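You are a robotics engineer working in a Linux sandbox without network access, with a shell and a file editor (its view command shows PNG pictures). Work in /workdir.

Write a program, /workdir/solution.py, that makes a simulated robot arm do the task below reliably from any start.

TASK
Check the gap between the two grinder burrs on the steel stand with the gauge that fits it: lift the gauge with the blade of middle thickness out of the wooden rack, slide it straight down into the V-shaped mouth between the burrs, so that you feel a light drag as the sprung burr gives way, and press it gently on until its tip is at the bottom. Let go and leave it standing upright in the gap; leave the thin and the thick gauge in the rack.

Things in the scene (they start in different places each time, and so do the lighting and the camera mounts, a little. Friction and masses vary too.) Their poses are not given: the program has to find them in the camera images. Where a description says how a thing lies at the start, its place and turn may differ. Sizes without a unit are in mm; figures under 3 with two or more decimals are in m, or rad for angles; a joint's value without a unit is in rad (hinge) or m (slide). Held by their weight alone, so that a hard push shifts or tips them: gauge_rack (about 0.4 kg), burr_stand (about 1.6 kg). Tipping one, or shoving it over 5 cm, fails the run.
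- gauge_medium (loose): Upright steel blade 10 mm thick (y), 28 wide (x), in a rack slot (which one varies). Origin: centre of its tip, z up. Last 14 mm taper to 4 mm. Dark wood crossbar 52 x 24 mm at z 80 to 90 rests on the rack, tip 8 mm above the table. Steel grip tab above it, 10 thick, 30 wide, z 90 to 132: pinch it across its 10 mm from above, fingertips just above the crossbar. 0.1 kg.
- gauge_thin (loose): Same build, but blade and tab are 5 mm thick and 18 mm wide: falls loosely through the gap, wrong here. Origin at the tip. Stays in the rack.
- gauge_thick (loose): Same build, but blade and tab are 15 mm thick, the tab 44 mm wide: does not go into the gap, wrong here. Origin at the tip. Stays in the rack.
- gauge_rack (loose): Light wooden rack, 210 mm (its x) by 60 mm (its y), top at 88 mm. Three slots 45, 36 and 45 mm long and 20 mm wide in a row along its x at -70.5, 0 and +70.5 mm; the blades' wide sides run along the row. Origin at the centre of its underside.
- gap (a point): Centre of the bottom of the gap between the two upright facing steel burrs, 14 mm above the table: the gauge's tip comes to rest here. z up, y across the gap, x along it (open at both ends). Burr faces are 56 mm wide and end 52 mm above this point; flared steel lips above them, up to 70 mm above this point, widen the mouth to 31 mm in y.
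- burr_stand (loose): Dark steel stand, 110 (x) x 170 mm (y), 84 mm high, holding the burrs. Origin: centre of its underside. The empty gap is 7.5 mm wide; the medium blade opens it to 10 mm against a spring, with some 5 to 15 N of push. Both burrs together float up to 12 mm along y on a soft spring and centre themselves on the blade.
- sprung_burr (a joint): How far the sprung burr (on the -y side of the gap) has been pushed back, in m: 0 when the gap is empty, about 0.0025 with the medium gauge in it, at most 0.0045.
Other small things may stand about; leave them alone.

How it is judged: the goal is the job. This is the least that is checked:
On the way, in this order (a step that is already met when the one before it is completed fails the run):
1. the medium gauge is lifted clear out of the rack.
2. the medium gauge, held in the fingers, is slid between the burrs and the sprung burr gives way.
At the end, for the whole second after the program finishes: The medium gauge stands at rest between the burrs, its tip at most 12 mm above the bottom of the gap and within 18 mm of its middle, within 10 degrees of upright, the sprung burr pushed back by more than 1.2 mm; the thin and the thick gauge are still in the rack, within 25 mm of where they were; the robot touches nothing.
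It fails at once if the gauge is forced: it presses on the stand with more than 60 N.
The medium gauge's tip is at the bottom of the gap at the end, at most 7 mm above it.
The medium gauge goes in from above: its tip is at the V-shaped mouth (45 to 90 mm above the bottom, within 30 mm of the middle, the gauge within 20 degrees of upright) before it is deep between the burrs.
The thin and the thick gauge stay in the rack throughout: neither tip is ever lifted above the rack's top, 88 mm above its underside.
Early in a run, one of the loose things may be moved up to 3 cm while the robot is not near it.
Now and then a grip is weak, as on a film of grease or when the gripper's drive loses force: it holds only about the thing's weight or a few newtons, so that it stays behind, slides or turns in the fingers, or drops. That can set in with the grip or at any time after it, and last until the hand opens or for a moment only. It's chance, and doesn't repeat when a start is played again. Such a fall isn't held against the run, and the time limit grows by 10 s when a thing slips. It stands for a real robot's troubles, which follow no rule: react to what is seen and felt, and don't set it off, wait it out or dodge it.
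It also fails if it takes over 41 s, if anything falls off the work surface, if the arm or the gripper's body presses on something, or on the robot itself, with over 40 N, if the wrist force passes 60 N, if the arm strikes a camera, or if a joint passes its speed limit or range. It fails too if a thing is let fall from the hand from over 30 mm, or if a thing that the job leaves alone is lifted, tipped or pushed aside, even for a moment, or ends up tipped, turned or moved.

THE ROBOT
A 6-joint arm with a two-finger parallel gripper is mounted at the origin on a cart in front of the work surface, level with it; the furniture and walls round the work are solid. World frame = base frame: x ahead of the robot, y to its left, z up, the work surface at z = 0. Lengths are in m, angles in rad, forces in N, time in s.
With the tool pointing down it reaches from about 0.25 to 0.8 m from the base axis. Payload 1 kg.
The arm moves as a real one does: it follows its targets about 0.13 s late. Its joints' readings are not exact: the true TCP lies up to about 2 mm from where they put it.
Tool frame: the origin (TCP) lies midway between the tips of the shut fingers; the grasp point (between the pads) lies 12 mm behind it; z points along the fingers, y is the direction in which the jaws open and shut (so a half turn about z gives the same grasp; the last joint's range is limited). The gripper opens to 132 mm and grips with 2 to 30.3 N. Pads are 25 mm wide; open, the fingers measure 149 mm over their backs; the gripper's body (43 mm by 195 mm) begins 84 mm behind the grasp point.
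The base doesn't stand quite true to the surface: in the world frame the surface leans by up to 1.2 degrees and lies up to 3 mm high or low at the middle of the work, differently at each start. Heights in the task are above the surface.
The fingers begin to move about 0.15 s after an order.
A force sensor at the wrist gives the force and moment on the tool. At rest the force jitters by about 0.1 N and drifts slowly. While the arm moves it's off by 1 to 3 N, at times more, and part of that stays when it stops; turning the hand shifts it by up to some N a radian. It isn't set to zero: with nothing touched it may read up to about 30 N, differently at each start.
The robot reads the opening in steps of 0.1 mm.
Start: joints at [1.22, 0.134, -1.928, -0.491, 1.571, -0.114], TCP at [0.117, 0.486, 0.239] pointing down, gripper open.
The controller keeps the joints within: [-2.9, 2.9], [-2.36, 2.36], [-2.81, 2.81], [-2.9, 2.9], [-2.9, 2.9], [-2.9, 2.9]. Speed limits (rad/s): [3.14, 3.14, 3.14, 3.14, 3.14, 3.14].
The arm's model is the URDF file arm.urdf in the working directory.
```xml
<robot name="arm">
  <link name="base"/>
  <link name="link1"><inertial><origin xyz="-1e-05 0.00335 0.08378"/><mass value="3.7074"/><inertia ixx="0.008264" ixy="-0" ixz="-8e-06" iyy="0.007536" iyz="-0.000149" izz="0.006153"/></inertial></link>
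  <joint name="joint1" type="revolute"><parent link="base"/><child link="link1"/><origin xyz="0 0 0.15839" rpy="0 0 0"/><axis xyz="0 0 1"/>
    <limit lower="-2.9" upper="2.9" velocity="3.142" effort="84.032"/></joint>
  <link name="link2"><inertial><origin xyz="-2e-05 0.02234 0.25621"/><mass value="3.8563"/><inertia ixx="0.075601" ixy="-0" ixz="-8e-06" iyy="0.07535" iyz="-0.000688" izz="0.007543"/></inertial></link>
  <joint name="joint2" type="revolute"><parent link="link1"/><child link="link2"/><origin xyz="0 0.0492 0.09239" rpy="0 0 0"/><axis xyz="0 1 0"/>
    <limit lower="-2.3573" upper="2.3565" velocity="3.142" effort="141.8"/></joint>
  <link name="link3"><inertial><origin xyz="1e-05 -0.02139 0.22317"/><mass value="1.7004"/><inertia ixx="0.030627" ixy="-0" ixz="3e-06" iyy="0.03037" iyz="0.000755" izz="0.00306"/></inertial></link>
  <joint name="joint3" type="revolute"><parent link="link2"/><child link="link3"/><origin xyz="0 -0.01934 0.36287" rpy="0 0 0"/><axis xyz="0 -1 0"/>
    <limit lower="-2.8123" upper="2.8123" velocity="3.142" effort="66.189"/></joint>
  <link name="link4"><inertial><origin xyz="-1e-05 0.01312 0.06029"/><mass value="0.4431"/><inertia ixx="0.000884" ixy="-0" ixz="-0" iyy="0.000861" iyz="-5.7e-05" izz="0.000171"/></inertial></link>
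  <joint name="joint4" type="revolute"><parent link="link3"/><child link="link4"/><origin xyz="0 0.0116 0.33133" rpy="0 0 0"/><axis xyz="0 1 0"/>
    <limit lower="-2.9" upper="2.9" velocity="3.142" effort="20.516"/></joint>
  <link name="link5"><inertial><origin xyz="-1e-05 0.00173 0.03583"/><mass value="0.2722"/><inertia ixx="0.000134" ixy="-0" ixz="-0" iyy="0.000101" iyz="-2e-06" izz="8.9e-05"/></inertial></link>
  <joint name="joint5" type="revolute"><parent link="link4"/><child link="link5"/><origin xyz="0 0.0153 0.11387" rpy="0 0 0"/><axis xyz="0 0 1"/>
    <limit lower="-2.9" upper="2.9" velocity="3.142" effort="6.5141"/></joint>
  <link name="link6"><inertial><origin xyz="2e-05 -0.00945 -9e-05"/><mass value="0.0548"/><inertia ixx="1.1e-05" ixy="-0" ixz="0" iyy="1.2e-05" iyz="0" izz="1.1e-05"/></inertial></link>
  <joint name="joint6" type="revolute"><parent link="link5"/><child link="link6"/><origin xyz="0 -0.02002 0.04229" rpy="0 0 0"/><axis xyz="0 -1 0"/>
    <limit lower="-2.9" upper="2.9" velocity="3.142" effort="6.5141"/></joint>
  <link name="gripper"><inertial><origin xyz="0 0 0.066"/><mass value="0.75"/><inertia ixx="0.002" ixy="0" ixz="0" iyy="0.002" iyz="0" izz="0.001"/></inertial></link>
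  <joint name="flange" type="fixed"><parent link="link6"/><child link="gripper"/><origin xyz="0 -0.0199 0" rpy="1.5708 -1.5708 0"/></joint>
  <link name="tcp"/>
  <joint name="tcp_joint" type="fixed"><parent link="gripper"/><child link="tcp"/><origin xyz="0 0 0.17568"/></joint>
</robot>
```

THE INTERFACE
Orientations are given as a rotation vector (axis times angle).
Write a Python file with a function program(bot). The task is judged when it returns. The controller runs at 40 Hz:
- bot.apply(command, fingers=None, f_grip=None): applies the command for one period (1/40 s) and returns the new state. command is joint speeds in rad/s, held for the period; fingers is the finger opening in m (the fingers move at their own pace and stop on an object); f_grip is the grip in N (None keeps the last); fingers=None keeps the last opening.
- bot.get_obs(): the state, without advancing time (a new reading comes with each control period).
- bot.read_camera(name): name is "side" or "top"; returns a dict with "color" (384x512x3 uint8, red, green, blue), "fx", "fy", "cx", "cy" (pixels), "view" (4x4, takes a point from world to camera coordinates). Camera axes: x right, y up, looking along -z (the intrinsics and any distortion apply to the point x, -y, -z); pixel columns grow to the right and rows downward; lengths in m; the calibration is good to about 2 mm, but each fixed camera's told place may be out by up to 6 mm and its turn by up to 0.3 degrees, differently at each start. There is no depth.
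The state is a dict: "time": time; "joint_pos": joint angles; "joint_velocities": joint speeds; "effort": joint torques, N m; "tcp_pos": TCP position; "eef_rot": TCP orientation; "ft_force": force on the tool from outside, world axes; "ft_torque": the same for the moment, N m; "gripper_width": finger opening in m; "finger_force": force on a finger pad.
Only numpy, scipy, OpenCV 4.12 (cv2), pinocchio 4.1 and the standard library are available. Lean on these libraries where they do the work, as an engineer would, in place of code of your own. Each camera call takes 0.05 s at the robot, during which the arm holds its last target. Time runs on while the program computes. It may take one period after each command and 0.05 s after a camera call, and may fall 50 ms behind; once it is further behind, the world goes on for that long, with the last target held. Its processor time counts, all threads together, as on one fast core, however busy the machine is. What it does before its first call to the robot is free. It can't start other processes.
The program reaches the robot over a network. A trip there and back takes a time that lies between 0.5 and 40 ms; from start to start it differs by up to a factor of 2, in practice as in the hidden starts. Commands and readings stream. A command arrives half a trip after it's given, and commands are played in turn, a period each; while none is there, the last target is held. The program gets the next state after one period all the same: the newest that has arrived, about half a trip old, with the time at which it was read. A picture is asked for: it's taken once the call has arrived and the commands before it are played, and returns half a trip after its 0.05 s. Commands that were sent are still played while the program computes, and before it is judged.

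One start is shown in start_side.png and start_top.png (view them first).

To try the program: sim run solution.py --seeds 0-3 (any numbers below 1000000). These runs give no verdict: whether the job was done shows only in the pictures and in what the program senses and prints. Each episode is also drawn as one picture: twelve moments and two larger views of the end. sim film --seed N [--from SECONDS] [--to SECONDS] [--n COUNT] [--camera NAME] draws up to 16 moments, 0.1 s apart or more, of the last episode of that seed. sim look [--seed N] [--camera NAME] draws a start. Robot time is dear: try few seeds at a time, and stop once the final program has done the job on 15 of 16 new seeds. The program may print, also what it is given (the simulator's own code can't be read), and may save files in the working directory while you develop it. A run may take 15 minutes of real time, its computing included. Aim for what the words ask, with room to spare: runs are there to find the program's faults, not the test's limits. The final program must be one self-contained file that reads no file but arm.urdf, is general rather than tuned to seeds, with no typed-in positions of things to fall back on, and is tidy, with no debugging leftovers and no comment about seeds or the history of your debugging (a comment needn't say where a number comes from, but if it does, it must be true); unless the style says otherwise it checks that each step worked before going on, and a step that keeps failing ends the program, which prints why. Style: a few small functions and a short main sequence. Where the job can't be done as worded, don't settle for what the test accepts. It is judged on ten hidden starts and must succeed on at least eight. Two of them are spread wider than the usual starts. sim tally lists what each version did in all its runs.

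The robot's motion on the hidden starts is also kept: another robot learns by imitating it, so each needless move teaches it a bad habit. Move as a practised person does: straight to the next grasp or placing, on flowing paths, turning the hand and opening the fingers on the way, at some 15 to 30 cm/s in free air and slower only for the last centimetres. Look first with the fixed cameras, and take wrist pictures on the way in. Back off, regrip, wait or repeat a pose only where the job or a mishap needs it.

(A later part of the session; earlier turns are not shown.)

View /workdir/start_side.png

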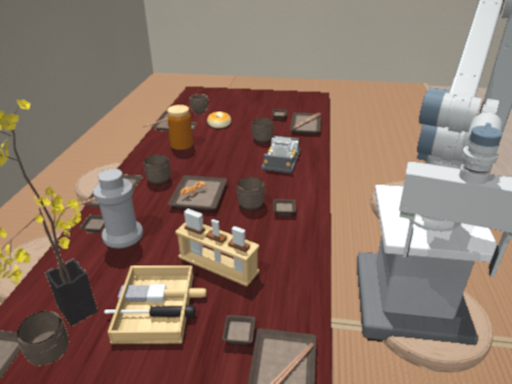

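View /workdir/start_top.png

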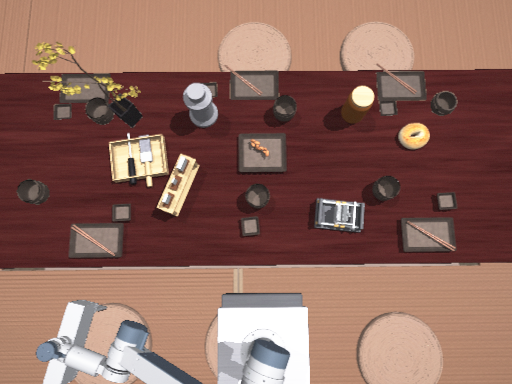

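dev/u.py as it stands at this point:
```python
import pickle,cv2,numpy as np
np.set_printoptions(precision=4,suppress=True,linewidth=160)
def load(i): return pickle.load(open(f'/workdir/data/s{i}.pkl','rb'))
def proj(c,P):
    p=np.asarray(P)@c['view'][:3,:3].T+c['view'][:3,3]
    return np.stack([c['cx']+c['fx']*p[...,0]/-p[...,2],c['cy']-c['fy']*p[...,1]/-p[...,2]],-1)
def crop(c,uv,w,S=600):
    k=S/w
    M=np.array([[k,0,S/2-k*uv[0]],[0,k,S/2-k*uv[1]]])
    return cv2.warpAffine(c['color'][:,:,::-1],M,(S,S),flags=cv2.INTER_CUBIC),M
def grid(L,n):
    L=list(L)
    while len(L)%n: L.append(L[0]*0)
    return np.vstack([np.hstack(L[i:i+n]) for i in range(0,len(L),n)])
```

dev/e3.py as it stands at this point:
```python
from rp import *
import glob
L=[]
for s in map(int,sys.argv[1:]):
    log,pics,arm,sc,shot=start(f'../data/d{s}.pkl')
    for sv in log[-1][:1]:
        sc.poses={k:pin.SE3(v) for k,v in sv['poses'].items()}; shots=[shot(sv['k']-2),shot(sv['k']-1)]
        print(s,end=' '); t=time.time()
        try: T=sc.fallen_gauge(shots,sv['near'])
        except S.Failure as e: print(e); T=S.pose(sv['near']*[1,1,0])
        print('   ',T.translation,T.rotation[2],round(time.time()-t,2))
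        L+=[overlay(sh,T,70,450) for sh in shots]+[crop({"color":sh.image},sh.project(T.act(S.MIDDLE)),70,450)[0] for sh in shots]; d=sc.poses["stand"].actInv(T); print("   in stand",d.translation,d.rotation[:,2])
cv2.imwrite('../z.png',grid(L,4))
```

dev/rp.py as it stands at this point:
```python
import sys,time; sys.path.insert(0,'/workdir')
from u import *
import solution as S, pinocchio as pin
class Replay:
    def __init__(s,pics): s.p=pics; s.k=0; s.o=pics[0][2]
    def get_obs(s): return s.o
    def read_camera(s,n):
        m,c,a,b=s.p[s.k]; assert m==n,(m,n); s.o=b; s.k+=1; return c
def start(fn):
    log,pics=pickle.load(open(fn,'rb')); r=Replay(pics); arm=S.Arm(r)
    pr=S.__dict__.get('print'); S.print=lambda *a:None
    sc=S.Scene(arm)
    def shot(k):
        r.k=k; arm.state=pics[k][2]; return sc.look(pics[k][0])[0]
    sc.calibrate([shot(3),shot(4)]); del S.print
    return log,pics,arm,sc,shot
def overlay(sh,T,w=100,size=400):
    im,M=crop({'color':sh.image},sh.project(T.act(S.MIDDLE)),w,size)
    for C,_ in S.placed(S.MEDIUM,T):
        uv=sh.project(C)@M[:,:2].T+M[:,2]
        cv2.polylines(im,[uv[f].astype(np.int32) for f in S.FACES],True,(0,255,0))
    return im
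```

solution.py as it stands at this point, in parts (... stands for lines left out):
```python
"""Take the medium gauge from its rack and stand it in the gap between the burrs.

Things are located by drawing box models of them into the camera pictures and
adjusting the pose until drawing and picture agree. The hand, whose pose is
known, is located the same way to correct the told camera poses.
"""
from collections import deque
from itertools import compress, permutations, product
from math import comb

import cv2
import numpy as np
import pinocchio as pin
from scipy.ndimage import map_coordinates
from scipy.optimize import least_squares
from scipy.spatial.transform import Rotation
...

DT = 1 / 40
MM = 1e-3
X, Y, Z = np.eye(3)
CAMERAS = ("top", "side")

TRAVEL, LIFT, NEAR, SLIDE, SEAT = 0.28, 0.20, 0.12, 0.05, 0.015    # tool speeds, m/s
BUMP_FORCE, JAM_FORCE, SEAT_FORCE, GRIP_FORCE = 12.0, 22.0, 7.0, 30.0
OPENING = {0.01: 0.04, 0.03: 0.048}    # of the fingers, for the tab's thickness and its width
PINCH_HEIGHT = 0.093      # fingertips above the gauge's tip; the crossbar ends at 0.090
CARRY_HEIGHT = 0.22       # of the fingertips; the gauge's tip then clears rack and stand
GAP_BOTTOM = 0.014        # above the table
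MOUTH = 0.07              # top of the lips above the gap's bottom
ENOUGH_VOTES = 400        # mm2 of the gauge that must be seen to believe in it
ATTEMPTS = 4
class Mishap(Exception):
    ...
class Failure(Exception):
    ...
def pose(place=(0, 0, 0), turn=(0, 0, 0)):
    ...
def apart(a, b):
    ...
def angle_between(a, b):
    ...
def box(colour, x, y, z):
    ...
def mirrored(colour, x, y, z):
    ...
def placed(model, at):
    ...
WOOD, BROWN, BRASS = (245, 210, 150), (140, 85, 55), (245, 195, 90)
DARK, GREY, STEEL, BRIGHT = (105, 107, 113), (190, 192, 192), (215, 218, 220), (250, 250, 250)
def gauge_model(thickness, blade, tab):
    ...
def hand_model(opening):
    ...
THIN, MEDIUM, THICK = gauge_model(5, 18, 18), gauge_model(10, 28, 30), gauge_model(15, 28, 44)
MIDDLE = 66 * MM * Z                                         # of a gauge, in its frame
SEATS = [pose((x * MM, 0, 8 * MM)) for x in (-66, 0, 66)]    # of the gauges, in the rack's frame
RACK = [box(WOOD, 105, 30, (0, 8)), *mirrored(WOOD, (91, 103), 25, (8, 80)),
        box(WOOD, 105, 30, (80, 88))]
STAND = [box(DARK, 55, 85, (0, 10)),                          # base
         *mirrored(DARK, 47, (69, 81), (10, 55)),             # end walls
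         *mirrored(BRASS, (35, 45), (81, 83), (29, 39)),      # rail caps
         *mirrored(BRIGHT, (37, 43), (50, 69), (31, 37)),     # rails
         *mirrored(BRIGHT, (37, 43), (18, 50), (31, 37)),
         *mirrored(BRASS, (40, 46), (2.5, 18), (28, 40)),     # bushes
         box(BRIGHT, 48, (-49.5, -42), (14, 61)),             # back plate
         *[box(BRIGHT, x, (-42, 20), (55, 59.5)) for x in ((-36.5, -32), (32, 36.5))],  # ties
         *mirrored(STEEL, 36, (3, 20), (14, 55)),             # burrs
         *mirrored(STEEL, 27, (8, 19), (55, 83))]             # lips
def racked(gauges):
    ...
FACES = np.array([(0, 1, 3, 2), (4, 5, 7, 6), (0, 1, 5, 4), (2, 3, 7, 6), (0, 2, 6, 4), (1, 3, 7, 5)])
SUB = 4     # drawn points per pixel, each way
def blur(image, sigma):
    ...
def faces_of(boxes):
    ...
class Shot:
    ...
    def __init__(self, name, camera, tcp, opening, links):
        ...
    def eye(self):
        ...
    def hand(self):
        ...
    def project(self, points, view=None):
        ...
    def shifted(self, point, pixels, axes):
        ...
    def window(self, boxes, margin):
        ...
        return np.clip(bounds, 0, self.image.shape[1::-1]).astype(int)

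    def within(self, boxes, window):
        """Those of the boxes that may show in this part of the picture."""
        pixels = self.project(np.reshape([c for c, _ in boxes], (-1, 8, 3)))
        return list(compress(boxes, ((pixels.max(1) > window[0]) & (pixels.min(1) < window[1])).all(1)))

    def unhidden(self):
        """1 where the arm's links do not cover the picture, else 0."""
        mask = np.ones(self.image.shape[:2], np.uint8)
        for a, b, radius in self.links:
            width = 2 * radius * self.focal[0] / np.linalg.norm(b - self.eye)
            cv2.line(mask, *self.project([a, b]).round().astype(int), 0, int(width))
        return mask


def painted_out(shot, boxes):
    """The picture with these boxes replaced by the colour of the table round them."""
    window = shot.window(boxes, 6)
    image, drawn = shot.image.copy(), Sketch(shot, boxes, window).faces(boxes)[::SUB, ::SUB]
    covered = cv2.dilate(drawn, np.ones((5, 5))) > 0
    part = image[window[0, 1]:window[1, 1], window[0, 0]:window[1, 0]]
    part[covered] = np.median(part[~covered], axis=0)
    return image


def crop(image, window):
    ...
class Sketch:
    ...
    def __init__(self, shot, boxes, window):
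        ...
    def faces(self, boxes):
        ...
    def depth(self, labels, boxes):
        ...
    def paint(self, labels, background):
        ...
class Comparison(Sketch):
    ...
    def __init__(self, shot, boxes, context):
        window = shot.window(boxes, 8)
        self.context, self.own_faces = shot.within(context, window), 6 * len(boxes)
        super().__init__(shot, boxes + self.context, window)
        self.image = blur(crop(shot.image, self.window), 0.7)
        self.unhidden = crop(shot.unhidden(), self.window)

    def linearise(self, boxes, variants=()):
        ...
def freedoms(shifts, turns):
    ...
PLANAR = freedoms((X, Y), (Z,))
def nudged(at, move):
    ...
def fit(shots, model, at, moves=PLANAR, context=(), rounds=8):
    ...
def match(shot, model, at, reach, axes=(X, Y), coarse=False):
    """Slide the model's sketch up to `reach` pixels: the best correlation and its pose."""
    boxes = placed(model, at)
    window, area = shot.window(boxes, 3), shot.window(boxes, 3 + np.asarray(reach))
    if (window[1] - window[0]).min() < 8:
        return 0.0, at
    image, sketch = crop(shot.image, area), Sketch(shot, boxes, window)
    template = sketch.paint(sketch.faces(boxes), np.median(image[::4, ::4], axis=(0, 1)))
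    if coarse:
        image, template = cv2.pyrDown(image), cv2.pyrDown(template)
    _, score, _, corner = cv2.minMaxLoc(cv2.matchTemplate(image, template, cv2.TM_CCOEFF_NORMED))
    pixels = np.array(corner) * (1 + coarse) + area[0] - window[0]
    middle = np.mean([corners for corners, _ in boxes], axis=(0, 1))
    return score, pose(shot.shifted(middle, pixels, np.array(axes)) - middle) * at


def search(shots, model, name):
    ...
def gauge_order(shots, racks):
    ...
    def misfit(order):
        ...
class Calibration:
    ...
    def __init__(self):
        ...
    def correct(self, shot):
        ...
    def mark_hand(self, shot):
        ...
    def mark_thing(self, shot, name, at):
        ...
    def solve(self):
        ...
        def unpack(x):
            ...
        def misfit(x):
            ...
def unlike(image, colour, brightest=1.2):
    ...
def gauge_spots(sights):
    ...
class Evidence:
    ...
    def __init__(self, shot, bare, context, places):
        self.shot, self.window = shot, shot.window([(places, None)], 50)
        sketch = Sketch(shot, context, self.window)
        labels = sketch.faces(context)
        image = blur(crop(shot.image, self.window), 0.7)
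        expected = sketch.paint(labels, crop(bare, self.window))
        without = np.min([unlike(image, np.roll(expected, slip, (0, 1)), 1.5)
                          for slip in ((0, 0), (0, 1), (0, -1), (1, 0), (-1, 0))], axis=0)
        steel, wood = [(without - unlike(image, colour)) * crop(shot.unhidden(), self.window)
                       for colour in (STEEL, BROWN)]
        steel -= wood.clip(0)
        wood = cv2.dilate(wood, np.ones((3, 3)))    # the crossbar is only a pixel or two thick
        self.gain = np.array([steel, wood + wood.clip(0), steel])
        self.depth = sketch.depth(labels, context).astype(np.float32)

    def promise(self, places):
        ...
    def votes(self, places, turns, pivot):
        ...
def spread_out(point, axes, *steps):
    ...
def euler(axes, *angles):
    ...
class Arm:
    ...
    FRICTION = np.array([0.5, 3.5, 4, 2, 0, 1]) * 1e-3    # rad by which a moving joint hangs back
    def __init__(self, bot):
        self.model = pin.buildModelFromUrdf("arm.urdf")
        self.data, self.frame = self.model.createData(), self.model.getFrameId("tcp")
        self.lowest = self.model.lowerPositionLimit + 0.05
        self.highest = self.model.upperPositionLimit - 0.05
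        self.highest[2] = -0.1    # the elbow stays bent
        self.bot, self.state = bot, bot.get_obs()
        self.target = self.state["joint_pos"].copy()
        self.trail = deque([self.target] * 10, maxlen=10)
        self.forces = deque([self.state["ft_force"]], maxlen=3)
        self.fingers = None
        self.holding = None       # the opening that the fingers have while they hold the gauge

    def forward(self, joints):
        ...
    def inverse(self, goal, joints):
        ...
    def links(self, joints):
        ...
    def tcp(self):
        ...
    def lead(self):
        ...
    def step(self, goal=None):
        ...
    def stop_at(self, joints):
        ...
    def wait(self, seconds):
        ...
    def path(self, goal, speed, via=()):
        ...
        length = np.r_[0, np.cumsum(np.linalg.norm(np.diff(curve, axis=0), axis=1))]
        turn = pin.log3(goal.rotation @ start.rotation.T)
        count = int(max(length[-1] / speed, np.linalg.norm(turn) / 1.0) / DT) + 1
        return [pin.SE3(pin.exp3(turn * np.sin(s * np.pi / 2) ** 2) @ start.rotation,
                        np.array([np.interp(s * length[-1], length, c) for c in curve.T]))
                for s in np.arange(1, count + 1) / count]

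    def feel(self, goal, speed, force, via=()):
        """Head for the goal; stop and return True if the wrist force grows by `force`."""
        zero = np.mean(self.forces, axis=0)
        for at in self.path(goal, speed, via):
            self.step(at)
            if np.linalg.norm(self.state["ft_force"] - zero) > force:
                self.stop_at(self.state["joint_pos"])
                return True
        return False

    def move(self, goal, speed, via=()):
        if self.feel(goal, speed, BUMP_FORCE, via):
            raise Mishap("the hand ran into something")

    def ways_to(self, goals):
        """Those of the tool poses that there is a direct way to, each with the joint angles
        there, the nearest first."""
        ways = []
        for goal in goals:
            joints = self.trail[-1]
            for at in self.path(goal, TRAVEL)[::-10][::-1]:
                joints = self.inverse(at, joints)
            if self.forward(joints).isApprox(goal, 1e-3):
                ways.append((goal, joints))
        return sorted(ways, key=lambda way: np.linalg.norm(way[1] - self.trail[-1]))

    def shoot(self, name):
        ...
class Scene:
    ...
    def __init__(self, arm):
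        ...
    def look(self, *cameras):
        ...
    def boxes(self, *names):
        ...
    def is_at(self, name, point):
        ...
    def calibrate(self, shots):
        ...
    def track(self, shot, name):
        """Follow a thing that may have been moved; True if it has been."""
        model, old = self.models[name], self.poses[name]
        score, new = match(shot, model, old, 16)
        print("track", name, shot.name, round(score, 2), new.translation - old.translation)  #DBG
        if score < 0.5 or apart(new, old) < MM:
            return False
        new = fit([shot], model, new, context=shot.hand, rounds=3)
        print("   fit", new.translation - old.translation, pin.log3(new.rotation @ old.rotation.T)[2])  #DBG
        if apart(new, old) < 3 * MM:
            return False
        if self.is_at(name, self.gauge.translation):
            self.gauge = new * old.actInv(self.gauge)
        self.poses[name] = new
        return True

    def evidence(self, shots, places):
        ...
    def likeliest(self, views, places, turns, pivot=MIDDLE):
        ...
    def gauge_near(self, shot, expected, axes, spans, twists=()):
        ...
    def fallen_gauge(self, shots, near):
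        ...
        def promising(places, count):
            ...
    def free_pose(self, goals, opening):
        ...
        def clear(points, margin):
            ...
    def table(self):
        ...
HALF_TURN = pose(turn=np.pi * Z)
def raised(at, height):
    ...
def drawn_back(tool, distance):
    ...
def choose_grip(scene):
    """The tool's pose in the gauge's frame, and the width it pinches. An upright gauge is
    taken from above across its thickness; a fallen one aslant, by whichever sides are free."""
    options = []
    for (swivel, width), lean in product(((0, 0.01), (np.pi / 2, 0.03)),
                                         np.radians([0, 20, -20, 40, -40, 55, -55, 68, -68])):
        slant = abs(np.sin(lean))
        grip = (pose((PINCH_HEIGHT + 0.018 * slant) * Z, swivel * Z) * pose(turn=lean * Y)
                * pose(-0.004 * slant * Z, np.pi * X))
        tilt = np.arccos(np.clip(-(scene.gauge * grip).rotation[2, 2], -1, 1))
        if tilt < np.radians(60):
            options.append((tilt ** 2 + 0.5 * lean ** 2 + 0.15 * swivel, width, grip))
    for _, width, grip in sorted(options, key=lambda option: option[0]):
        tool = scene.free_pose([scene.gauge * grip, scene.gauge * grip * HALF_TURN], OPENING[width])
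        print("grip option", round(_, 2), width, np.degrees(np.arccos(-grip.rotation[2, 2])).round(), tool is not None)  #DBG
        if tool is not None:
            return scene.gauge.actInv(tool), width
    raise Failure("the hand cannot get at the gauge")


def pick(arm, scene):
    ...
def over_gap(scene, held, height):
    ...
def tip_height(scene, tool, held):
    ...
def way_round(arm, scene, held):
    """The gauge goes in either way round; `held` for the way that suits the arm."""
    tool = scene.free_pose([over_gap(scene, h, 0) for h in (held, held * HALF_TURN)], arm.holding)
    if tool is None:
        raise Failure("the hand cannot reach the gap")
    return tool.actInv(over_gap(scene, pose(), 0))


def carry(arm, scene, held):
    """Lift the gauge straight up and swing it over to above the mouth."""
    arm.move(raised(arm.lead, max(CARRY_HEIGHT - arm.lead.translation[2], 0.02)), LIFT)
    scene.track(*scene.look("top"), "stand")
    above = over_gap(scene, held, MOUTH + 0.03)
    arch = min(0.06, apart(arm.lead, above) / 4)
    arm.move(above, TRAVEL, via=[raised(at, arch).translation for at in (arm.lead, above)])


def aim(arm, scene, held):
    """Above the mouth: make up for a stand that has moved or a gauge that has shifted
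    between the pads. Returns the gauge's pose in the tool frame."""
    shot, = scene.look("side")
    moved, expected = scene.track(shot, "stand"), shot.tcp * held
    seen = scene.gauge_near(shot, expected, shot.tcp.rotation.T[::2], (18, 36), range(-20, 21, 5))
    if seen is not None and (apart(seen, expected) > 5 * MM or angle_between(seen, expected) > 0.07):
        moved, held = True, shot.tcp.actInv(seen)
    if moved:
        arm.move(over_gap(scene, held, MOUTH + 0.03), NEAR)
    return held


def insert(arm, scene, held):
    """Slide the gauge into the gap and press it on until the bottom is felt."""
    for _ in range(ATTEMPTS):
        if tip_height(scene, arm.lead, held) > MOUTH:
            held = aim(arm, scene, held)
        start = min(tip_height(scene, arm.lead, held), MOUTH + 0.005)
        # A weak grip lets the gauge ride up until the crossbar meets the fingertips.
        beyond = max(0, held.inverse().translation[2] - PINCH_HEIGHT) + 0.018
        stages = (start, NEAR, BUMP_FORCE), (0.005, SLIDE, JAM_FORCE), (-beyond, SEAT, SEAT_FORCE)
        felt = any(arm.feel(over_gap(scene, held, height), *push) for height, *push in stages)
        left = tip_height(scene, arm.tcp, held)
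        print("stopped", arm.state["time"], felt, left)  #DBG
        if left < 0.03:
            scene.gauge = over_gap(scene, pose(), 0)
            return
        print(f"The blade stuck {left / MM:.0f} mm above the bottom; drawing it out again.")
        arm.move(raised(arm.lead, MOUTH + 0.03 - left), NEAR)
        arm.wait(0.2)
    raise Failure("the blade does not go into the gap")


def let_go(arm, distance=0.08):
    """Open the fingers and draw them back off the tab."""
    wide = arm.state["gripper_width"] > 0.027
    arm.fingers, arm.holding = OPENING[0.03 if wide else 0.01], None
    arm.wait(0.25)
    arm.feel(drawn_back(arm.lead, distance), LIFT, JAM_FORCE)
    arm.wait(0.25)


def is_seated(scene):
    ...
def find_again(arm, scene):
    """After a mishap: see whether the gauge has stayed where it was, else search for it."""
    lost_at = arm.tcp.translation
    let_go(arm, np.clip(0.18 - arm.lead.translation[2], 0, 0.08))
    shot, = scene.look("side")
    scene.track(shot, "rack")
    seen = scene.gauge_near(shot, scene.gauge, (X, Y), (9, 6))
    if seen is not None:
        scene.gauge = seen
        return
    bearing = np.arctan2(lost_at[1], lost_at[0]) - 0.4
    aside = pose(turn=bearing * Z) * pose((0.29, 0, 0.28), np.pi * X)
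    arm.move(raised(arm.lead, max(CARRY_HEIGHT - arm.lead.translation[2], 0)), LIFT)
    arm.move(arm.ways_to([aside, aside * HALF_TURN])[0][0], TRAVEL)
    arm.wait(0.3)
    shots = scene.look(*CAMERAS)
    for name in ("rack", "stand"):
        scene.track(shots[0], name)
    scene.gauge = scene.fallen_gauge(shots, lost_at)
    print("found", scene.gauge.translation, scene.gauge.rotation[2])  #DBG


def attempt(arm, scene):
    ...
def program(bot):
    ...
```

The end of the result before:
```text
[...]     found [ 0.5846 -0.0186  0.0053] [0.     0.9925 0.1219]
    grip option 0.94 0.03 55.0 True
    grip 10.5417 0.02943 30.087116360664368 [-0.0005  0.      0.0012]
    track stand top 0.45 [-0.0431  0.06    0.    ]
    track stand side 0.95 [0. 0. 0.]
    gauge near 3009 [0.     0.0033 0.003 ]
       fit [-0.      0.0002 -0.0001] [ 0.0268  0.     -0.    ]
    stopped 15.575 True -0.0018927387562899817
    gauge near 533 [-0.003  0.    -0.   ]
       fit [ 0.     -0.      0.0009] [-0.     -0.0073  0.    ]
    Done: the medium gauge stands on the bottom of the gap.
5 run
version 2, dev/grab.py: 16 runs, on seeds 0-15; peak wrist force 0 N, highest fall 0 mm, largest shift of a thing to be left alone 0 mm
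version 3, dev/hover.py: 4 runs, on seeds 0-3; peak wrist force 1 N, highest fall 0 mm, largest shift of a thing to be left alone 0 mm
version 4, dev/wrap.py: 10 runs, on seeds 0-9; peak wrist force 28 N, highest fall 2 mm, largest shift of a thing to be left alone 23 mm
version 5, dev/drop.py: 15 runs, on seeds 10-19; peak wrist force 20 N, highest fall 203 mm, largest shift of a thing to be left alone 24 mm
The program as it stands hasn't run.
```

```bash
cd /workdir; sim tally dev/drop.py; ls -t pics | head -6; cd dev; cat > shift.py <<'E'
from u import *
import sys
L=[]
for s in sys.argv[1:]:
    log,pics=pickle.load(open(f'../data/{s}.pkl','rb'))
    t=[p for p in pics if p[0]=='top']
    a,b=t[0][1]['color'].astype(float),t[-1][1]['color'].astype(float)
    im=np.clip(128+2*(b-a),0,255).astype(np.uint8)[90:290,130:450,::-1].copy(); im=cv2.resize(im,None,fx=1.5,fy=1.5); cv2.putText(im,s,(5,20),0,.7,(0,255,0),2); L.append(im)
cv2.imwrite('../z.png',grid(L,4))
E
python shift.py d{10..19} r{2..9}
```

View /workdir/z.png

```text
version 1, dev/grab.py: 2 runs, on seeds 0-1; peak wrist force 0 N, highest fall 0 mm, largest shift of a thing to be left alone 0 mm
version 2, dev/grab.py: 16 runs, on seeds 0-15; peak wrist force 0 N, highest fall 0 mm, largest shift of a thing to be left alone 0 mm
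version 3, dev/hover.py: 4 runs, on seeds 0-3; peak wrist force 1 N, highest fall 0 mm, largest shift of a thing to be left alone 0 mm
version 4, dev/wrap.py: 10 runs, on seeds 0-9; peak wrist force 28 N, highest fall 2 mm, largest shift of a thing to be left alone 23 mm
version 5, dev/drop.py as it stands: 15 runs, on seeds 10-19; peak wrist force 20 N, highest fall 203 mm, largest shift of a thing to be left alone 24 mm
film_47_17.png
film_47_16.png
film_47_15.png
film_47_14.png
film_47_13.png
film_42_19.png
```

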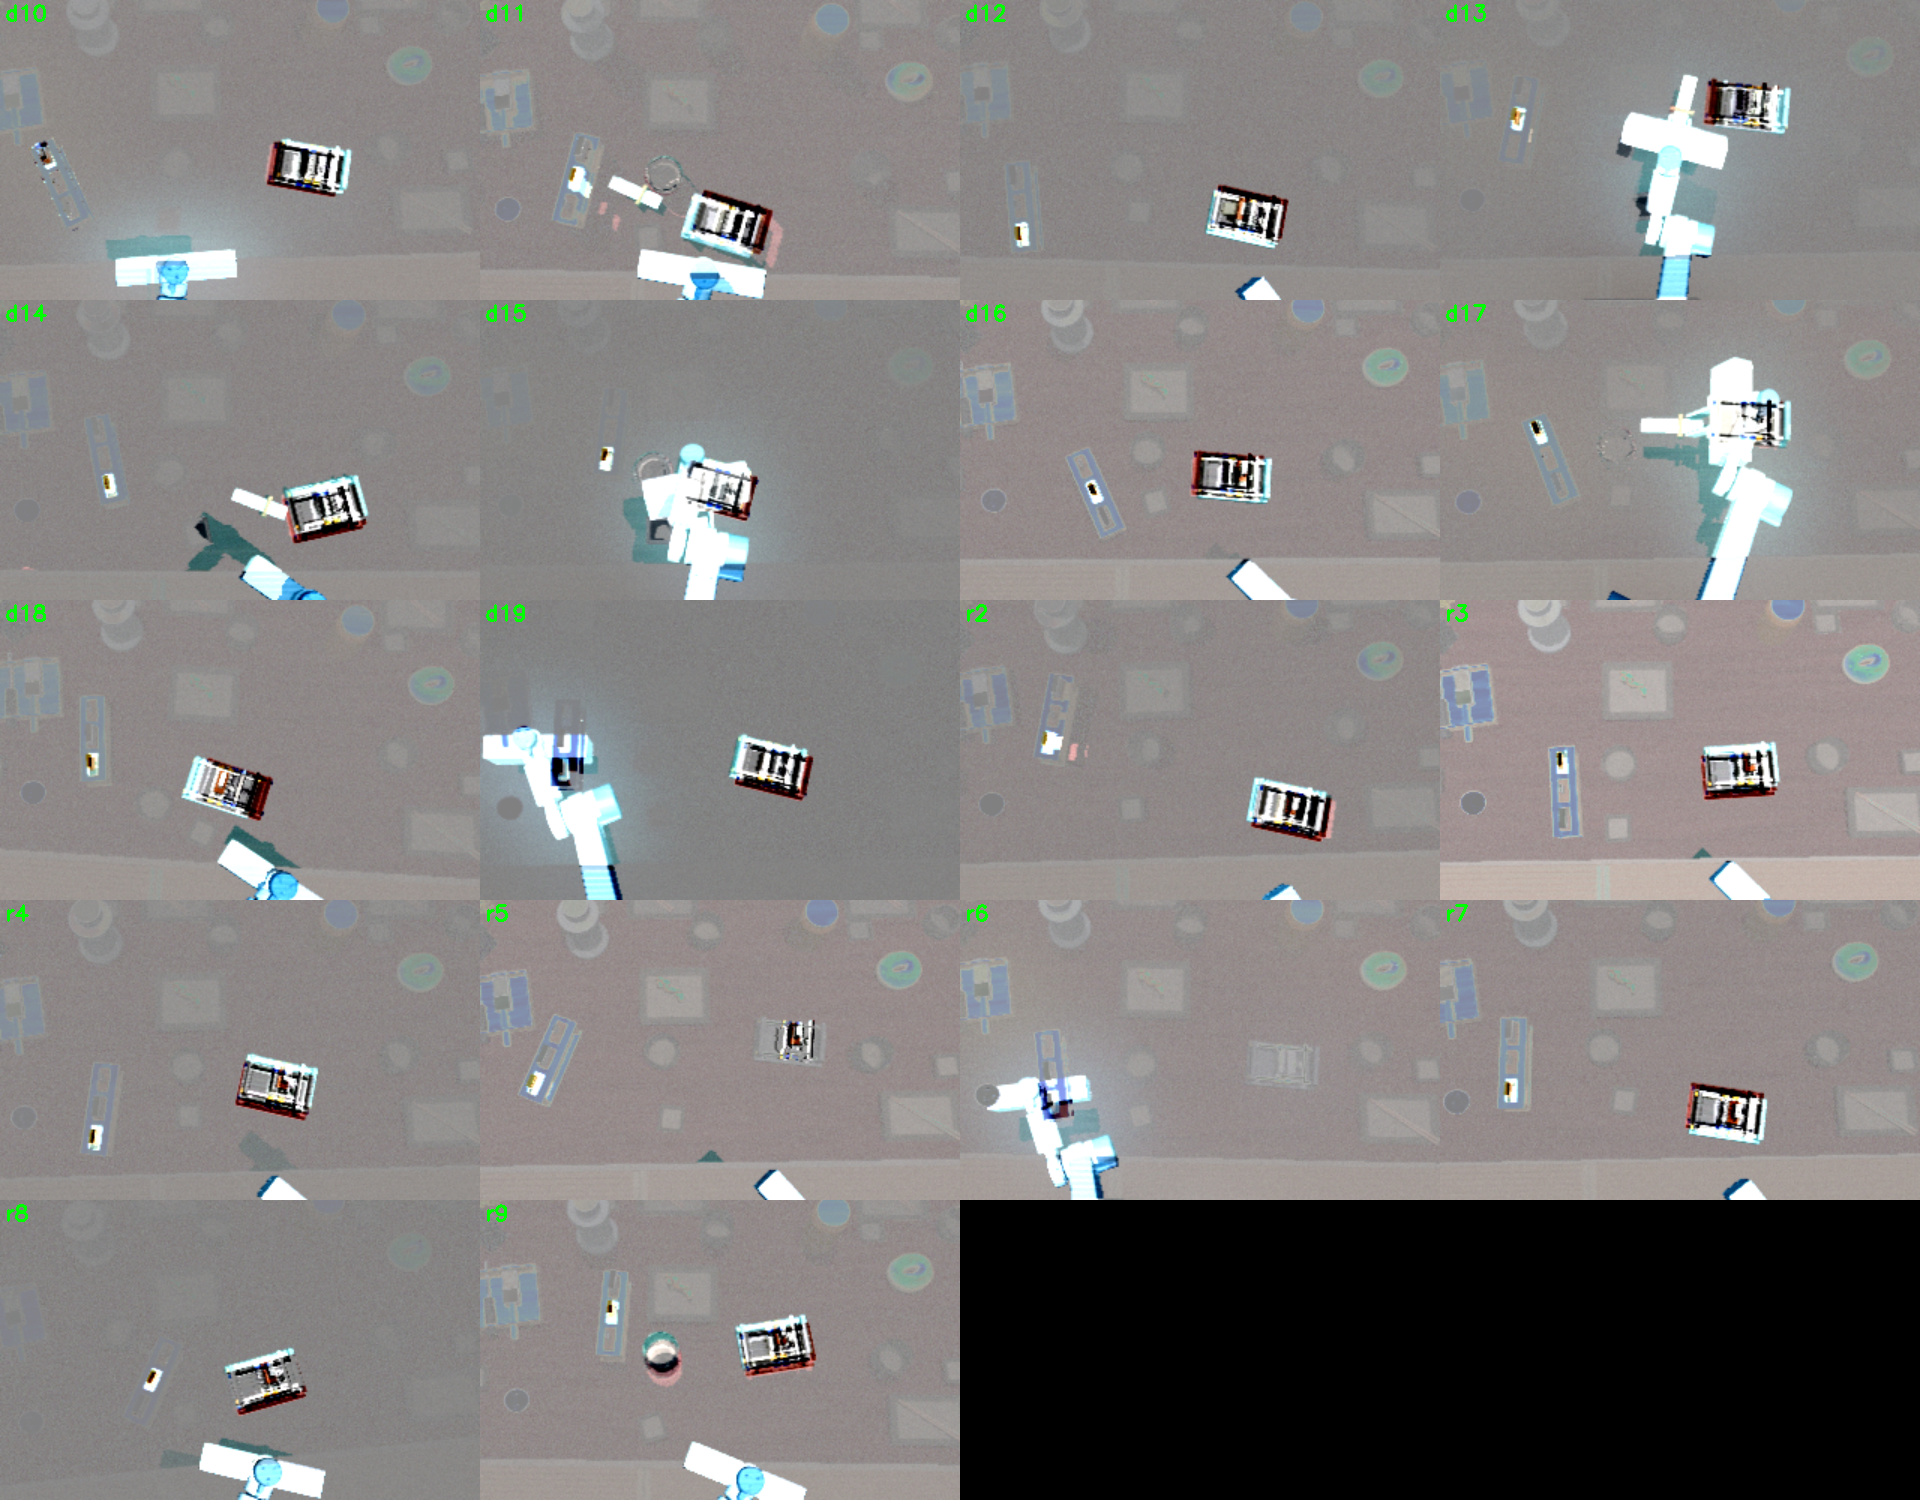

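```bash
cd /workdir; sim film --seed 15 --from 4.7 --to 10.7 --n 16 --camera side; cd dev; python e3.py 14 15
```

View /workdir/pics/film_47_15.png

View /workdir/z.png

```text
picture: /workdir/pics/part_2_15.png
14 votes 5995.91 -1466.1913 5318.7637
    [ 0.4809 -0.0986  0.0028] [0.     0.9925 0.1219] 0.53
   in stand [0.074  0.2056 0.0013] [-0.5693 -0.813   0.1219]
15 votes 4416.4946 -1536.5427 3507.059
    [ 0.2613 -0.0769  0.0021] [0.     0.9925 0.1219] 0.49
   in stand [-0.2229 -0.054   0.0036] [0.8916 0.4361 0.1219]
```

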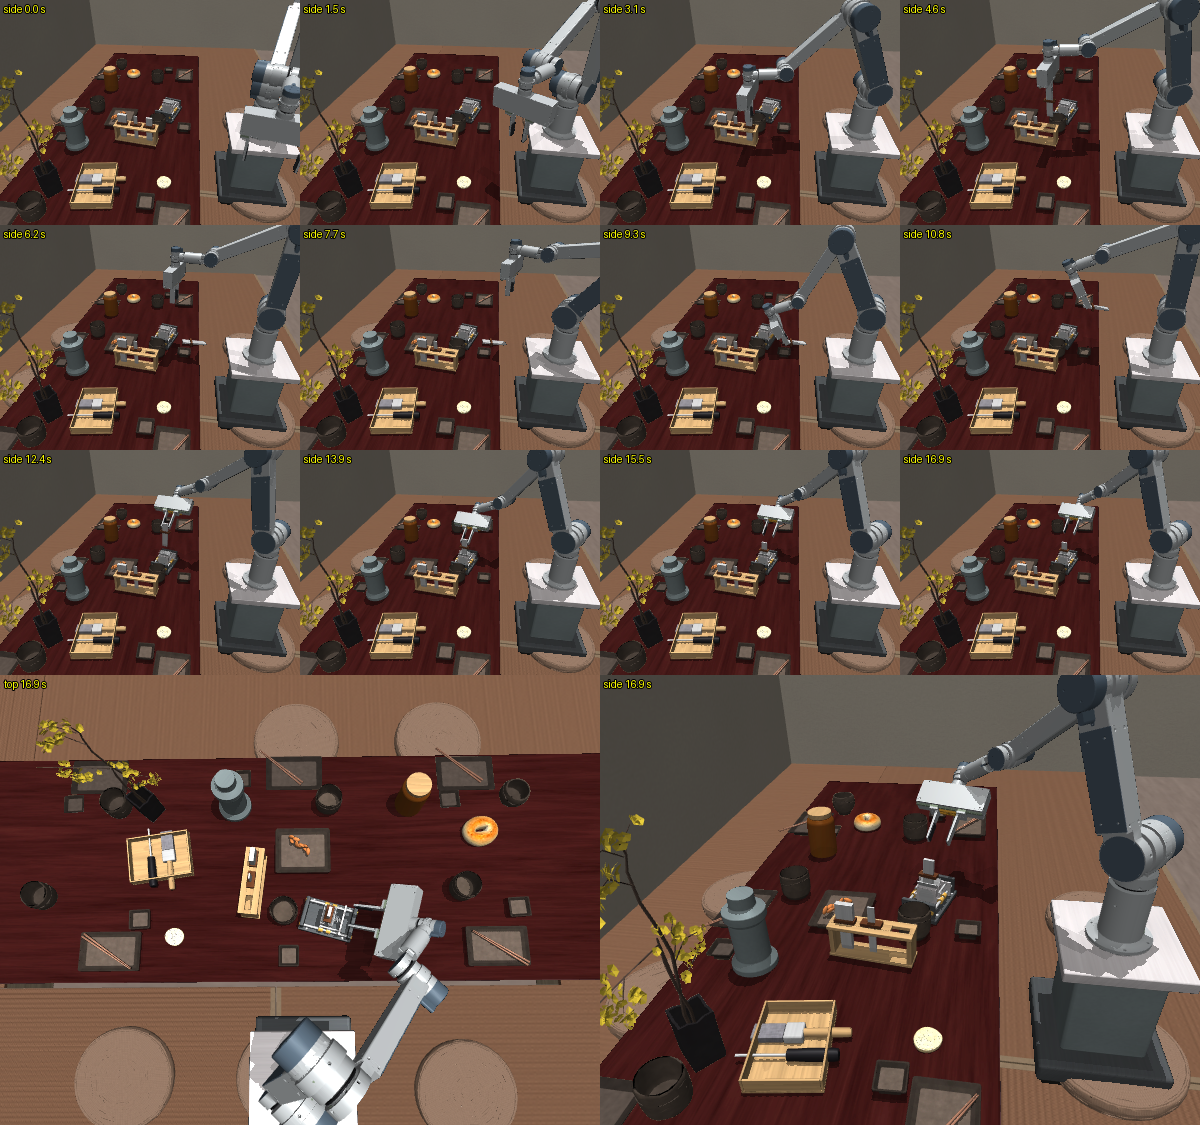

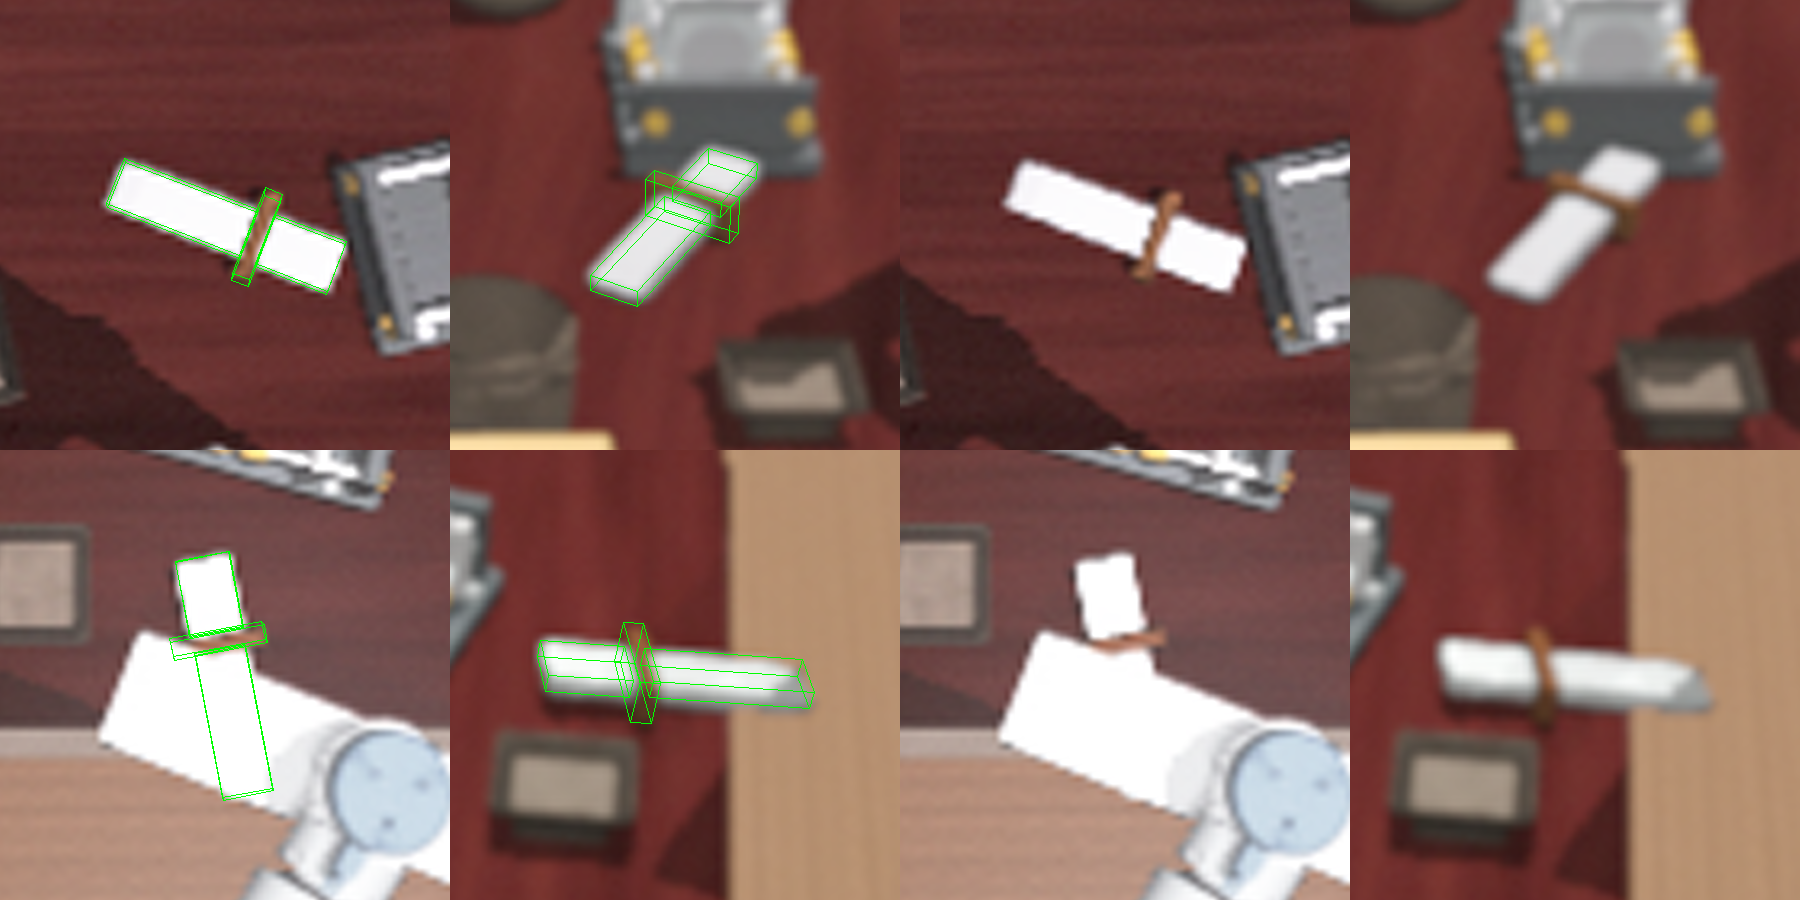

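```bash
cd /workdir; python - <<'E'
s=open('solution.py').read()
def sub(a,b,new):
    global s
    i=s.index(a); j=s.index(b,i) if b else len(s); s=s[:i]+new+s[j:]
def rep(a,b):
    global s
    assert a in s,a; s=s.replace(a,b)
sub("    def unhidden(self):","def painted_out",'''    @cached_property
    def unhidden(self):
        """1 where the arm's links do not cover the picture, else 0."""
        mask = np.ones(self.image.shape[:2], np.uint8)
        for a, b, radius in self.links:
            width = 2 * radius * self.focal[0] / np.linalg.norm(b - self.eye)
            cv2.line(mask, *self.project([a, b]).round().astype(int), 0, int(width))
        return mask

    @cached_property
    def scenery(self):
        """1 where neither the links nor the hand cover the picture, else 0."""
        mask = self.unhidden.copy()
        for corners, _ in self.hand:
            cv2.fillConvexPoly(mask, cv2.convexHull(self.project(corners).round().astype(np.int32)), 0)
        return mask


''')
rep("shot.unhidden()","shot.unhidden")
rep("from itertools","from functools import cached_property\nfrom itertools")
rep('''    template = sketch.paint(sketch.faces(boxes), np.median(image[::4, ::4], axis=(0, 1)))
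''','''    table = np.median(image[::4, ::4], axis=(0, 1))
    image[crop(shot.scenery, area) == 0] = table
    template = sketch.paint(sketch.faces(boxes), table)
''')
rep("if score < 0.5 or apart(new, old) < MM","if score < 0.55 or apart(new, old) < MM")
rep("55, -55, 68, -68]","55, -55, 68, -68, 80, -80]")
rep("0.018 * slant","0.015 * slant")
sub("    def feel(self","    def ways_to",'''    def feel(self, goal, speed, force, via=()):
        """Head for the goal; stop and return True if the wrist force suddenly changes by
        `force`. The largest upward force on the way is left in `resistance`."""
        zero, self.resistance = np.mean(self.forces, axis=0), 0.0
        for at in self.path(goal, speed, via):
            self.step(at)
            change = self.state["ft_force"] - zero
            self.resistance = max(self.resistance, change[2])
            if np.linalg.norm(change) > force:
                self.stop_at(self.state["joint_pos"])
                return True
            zero += change * DT    # follows the sensor's drift
        return False

    def move(self, goal, speed, via=()):
        if self.feel(goal, speed, BUMP_FORCE, via):
            raise Mishap("the hand ran into something")

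''')
rep("        self.fingers = None\n","        self.fingers, self.resistance = None, 0.0\n")
sub("def carry","def aim",'''def carry(arm, scene, held):
    """Lift the gauge straight up and swing it over to above the mouth."""
    for _ in range(ATTEMPTS):
        arm.feel(raised(arm.lead, max(CARRY_HEIGHT - arm.lead.translation[2], 0.03)), LIFT, PULL_FORCE)
        scene.track(*scene.look("top"), "stand")
        above = over_gap(scene, held, MOUTH + 0.03)
        arch = min(0.05, apart(arm.lead, above) / 4)
        if not arm.feel(above, TRAVEL, BUMP_FORCE,
                        via=[raised(at, arch).translation for at in (arm.lead, above)]):
            return
        print("The gauge knocked on something; lifting it higher.")
    raise Failure("the way to the stand is blocked")


''')
sub("def insert","def let_go",'''def slide_in(arm, scene, held):
    """Slide the blade down and press it on; says what was wrong if it did not feel right."""
    start = min(tip_height(scene, arm.lead, held), MOUTH + 0.005)
    if arm.feel(over_gap(scene, held, start), NEAR, BUMP_FORCE):
        return "struck something above the mouth"
    stopped = arm.feel(over_gap(scene, held, 0.005), SLIDE, JAM_FORCE)
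    print("drag", round(arm.resistance, 1), stopped)  #DBG
    if start > MOUTH and arm.resistance < DRAG_FORCE:
        return "met no drag"
    # A weak grip lets the gauge ride up until the crossbar meets the fingertips.
    beyond = max(0, held.inverse().translation[2] - PINCH_HEIGHT) + 0.018
    if not (stopped or arm.feel(over_gap(scene, held, -beyond), SEAT, SEAT_FORCE)):
        return "met no bottom"
    left = tip_height(scene, arm.tcp, held)
    print("stopped", arm.state["time"], left)  #DBG
    return f"stuck {left / MM:.0f} mm above the bottom" if left > 0.03 else None


def insert(arm, scene, held):
    for _ in range(ATTEMPTS):
        if tip_height(scene, arm.lead, held) > MOUTH:
            held = aim(arm, scene, held)
        trouble = slide_in(arm, scene, held)
        if trouble is None:
            scene.gauge = over_gap(scene, pose(), 0)
            return
        print(f"The blade {trouble}; drawing it out to aim again.")
        arm.feel(raised(arm.lead, MOUTH + 0.04 - tip_height(scene, arm.lead, held)), NEAR, PULL_FORCE)
        arm.wait(0.3)
    raise Failure("the blade does not go into the gap")


''')
rep("arm.feel(drawn_back(arm.lead, distance), LIFT, JAM_FORCE)","arm.feel(drawn_back(arm.lead, distance), LIFT, PULL_FORCE)")
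rep("BUMP_FORCE, JAM_FORCE, SEAT_FORCE, GRIP_FORCE = 12.0, 22.0, 7.0, 30.0\n","""GRIP_FORCE = 30.0
DRAG_FORCE = 1.5          # the least that the sprung burr resists the blade
SEAT_FORCE = 7.0          # on top of the drag, presses the tip on the bottom
BUMP_FORCE, JAM_FORCE, PULL_FORCE = 12.0, 20.0, 35.0    # stop a free move, a slide, a lift
""")
rep('''    aside = pose(turn=bearing * Z) * pose((0.29, 0, 0.28), np.pi * X)
    arm.move(raised(arm.lead, max(CARRY_HEIGHT - arm.lead.translation[2], 0)), LIFT)
    arm.move(arm.ways_to([aside, aside * HALF_TURN])[0][0], TRAVEL)
''','''    aside = pose(turn=bearing * Z) * pose((0.27, 0, 0.28), np.pi * X)
    aside = scene.free_pose([aside, aside * HALF_TURN], arm.fingers)
    if aside is None:
        raise Failure("the hand cannot get out of the cameras' way")
    arm.move(raised(arm.lead, max(CARRY_HEIGHT - arm.lead.translation[2], 0)), LIFT)
    arm.move(aside, TRAVEL)
''')
open('solution.py','w').write(s)
E
cd dev; cat > kin.py <<'E'
from rp import *
log,pics,arm0,sc,shot=start('../data/d14.pkl'); S.print=lambda *a:None
class K:
    def __init__(s,q): s.q=q.copy(); s.t=0; s.w=.04; s.Q=[]; s.V=[]
    def get_obs(s): return dict(time=s.t,joint_pos=s.q.copy(),ft_force=np.zeros(3),gripper_width=s.w,finger_force=30)
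    def apply(s,c,fingers=None,f_grip=None): s.q=s.q+c/40; s.t+=.025; s.Q.append(s.q); s.V.append(c); return s.get_obs()
rng=np.random.default_rng(0); from collections import Counter; C=Counter()
sc.look=lambda *a:[None]; sc.track=lambda *a:False
for i in range(80):
    sc.poses['stand']=S.pose([rng.uniform(.4,.68),rng.uniform(-.35,-.1),0],[0,0,rng.uniform(-.4,.4)])
    sc.poses['rack']=S.pose([rng.uniform(.42,.66),rng.uniform(.2,.3),0],[0,0,rng.uniform(-.5,.5)])
    mid=np.array([rng.uniform(.38,.68),rng.uniform(sc.poses['stand'].translation[1]+.14,.12),.01])
    edge=i%4==0; yaw=rng.uniform(-180,180) if i%2 else rng.uniform(-50,50)
    R=S.euler('ZXZ',[yaw],[81 if edge else 83],[90*edge])[0]; mid[2]+=.014*edge; sc.gauge=pin.SE3(R,mid-R@S.MIDDLE)
    k=K(pics[0][2]['joint_pos']); arm=sc.arm=S.Arm(k)
    a=S.pose(turn=(np.arctan2(mid[1],mid[0])-.4)*S.Z)*S.pose((.27,0,.28),np.pi*S.X); arm.move(arm.ways_to([a,a*S.HALF_TURN])[0][0],.3); arm.wait(.4); k.Q=[];k.V=[];k.t=0
    try:
        grip,w=S.choose_grip(sc); k.w=w; lean=np.degrees(np.arccos(-grip.rotation[2,2])).round()
        held=S.pick(arm,sc); e0=S.apart(arm.tcp,sc.gauge*grip); n0=len(k.Q); held=S.way_round(arm,sc,held); S.carry(arm,sc,held); arm.move(S.over_gap(sc,held,0),.1); arm.wait(.3)
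        e=S.apart(arm.tcp*held,S.over_gap(sc,S.pose(),0)); Q=np.array(k.Q)
        low=min(min(p[2]-r for a,b,r in arm.links(q) for p in (a,b)) for q in Q); body=min(S.placed(S.hand_model(.04),arm.forward(q))[0][0][:,2].min() for q in Q)
        tip=min((arm.forward(q)*held).translation[2] for q in Q[n0+55:-45])
        bad=e>.002 or e0>.002 or np.abs(k.V).max()>2.19 or low<.065 or body<.065 or tip<.09
        C['ok',lean,bad]+=1
        if bad: print(i,edge,round(yaw),lean,'err',round(e0,4),round(e,4),'v',np.abs(k.V).max().round(2),'low',round(low,3),round(body,3),round(tip,3),round(k.t,1),Q[-1].round(1))
    except S.Failure as f: C[str(f)]+=1; print(i,edge,round(yaw),f,sc.poses['stand'].actInv(sc.gauge.act(.115*S.Z)),sc.poses['rack'].actInv(sc.gauge.act(.115*S.Z)))
print(C)
E
OMP_NUM_THREADS=1 python kin.py
```

```text
0 True 4 55.0 err 0.0 0.0 v 1.98 low 0.059 0.109 0.108 6.2 [-0.6  1.  -1.9 -2.3  1.8 -0.1]
5 False -159 68.0 err 0.0 0.0004 v 2.2 low 0.046 0.105 0.21 8.4 [-0.2  1.2 -1.4 -1.7  0.5  0.8]
8 True 26 55.0 err 0.0 0.0 v 2.17 low 0.062 0.109 0.105 6.7 [-0.5  1.  -2.3 -2.6  1.9 -0.3]
9 False 82 55.0 err 0.0 0.3595 v 2.2 low -0.191 -0.077 0.111 10.7 [-0.2  0.9 -2.   2.9  0.7  0.9]
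12 True 43 55.0 err 0.0 0.0 v 2.2 low 0.084 0.109 0.105 6.4 [-0.8  1.  -2.5 -2.7  2.3 -0.7]
19 False 89 55.0 err 0.3433 0.3652 v 2.2 low -0.294 -0.19 -0.451 12.3 [-0.   1.7 -0.1  2.9 -0.6 -1.2]
20 True 6 55.0 err 0.0 0.0 v 1.86 low 0.059 0.11 0.108 6.2 [-0.6  1.1 -1.7 -2.1  1.8 -0.2]
28 True 30 55.0 err 0.0 0.0 v 2.05 low 0.061 0.109 0.105 6.4 [-0.4  1.1 -1.7 -2.1  1.9 -0.2]
32 True -38 the hand cannot reach the gap [-0.1064  0.2732  0.0317] [ 0.0606 -0.2891  0.0317]
36 True 1 55.0 err 0.0 0.0 v 1.87 low 0.06 0.109 0.105 6.7 [-0.6  1.  -1.9 -2.3  1.8 -0.2]
40 True 48 55.0 err 0.0 0.0 v 2.2 low 0.063 0.109 0.105 6.2 [-0.5  1.  -1.8 -2.2  2.  -0.3]
52 True 32 55.0 err 0.0 0.0 v 2.2 low 0.058 0.109 0.108 5.7 [-0.4  1.  -2.2 -2.6  1.7 -0.1]
56 True 33 55.0 err 0.0 0.0 v 2.2 low 0.066 0.109 0.105 6.2 [-0.9  1.1 -2.5 -2.8  2.1 -0.4]
61 False -83 55.0 err 0.0 0.0 v 2.2 low 0.073 0.093 0.108 6.2 [-0.2  0.9 -1.5 -1.   0.6 -1.8]
63 False -79 55.0 err 0.0 0.0 v 2.2 low 0.077 0.093 0.103 6.0 [-0.1  0.5 -2.  -0.6  0.7 -1.1]
64 True 24 55.0 err 0.0 0.0 v 1.99 low 0.062 0.109 0.108 5.8 [-0.5  1.1 -1.7 -2.1  1.9 -0.3]
Counter({('ok', np.float64(55.0), np.False_): 63, ('ok', np.float64(55.0), np.True_): 14, ('ok', np.float64(68.0), np.True_): 1, 'the hand cannot reach the gap': 1, ('ok', np.float64(68.0), np.False_): 1})
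```

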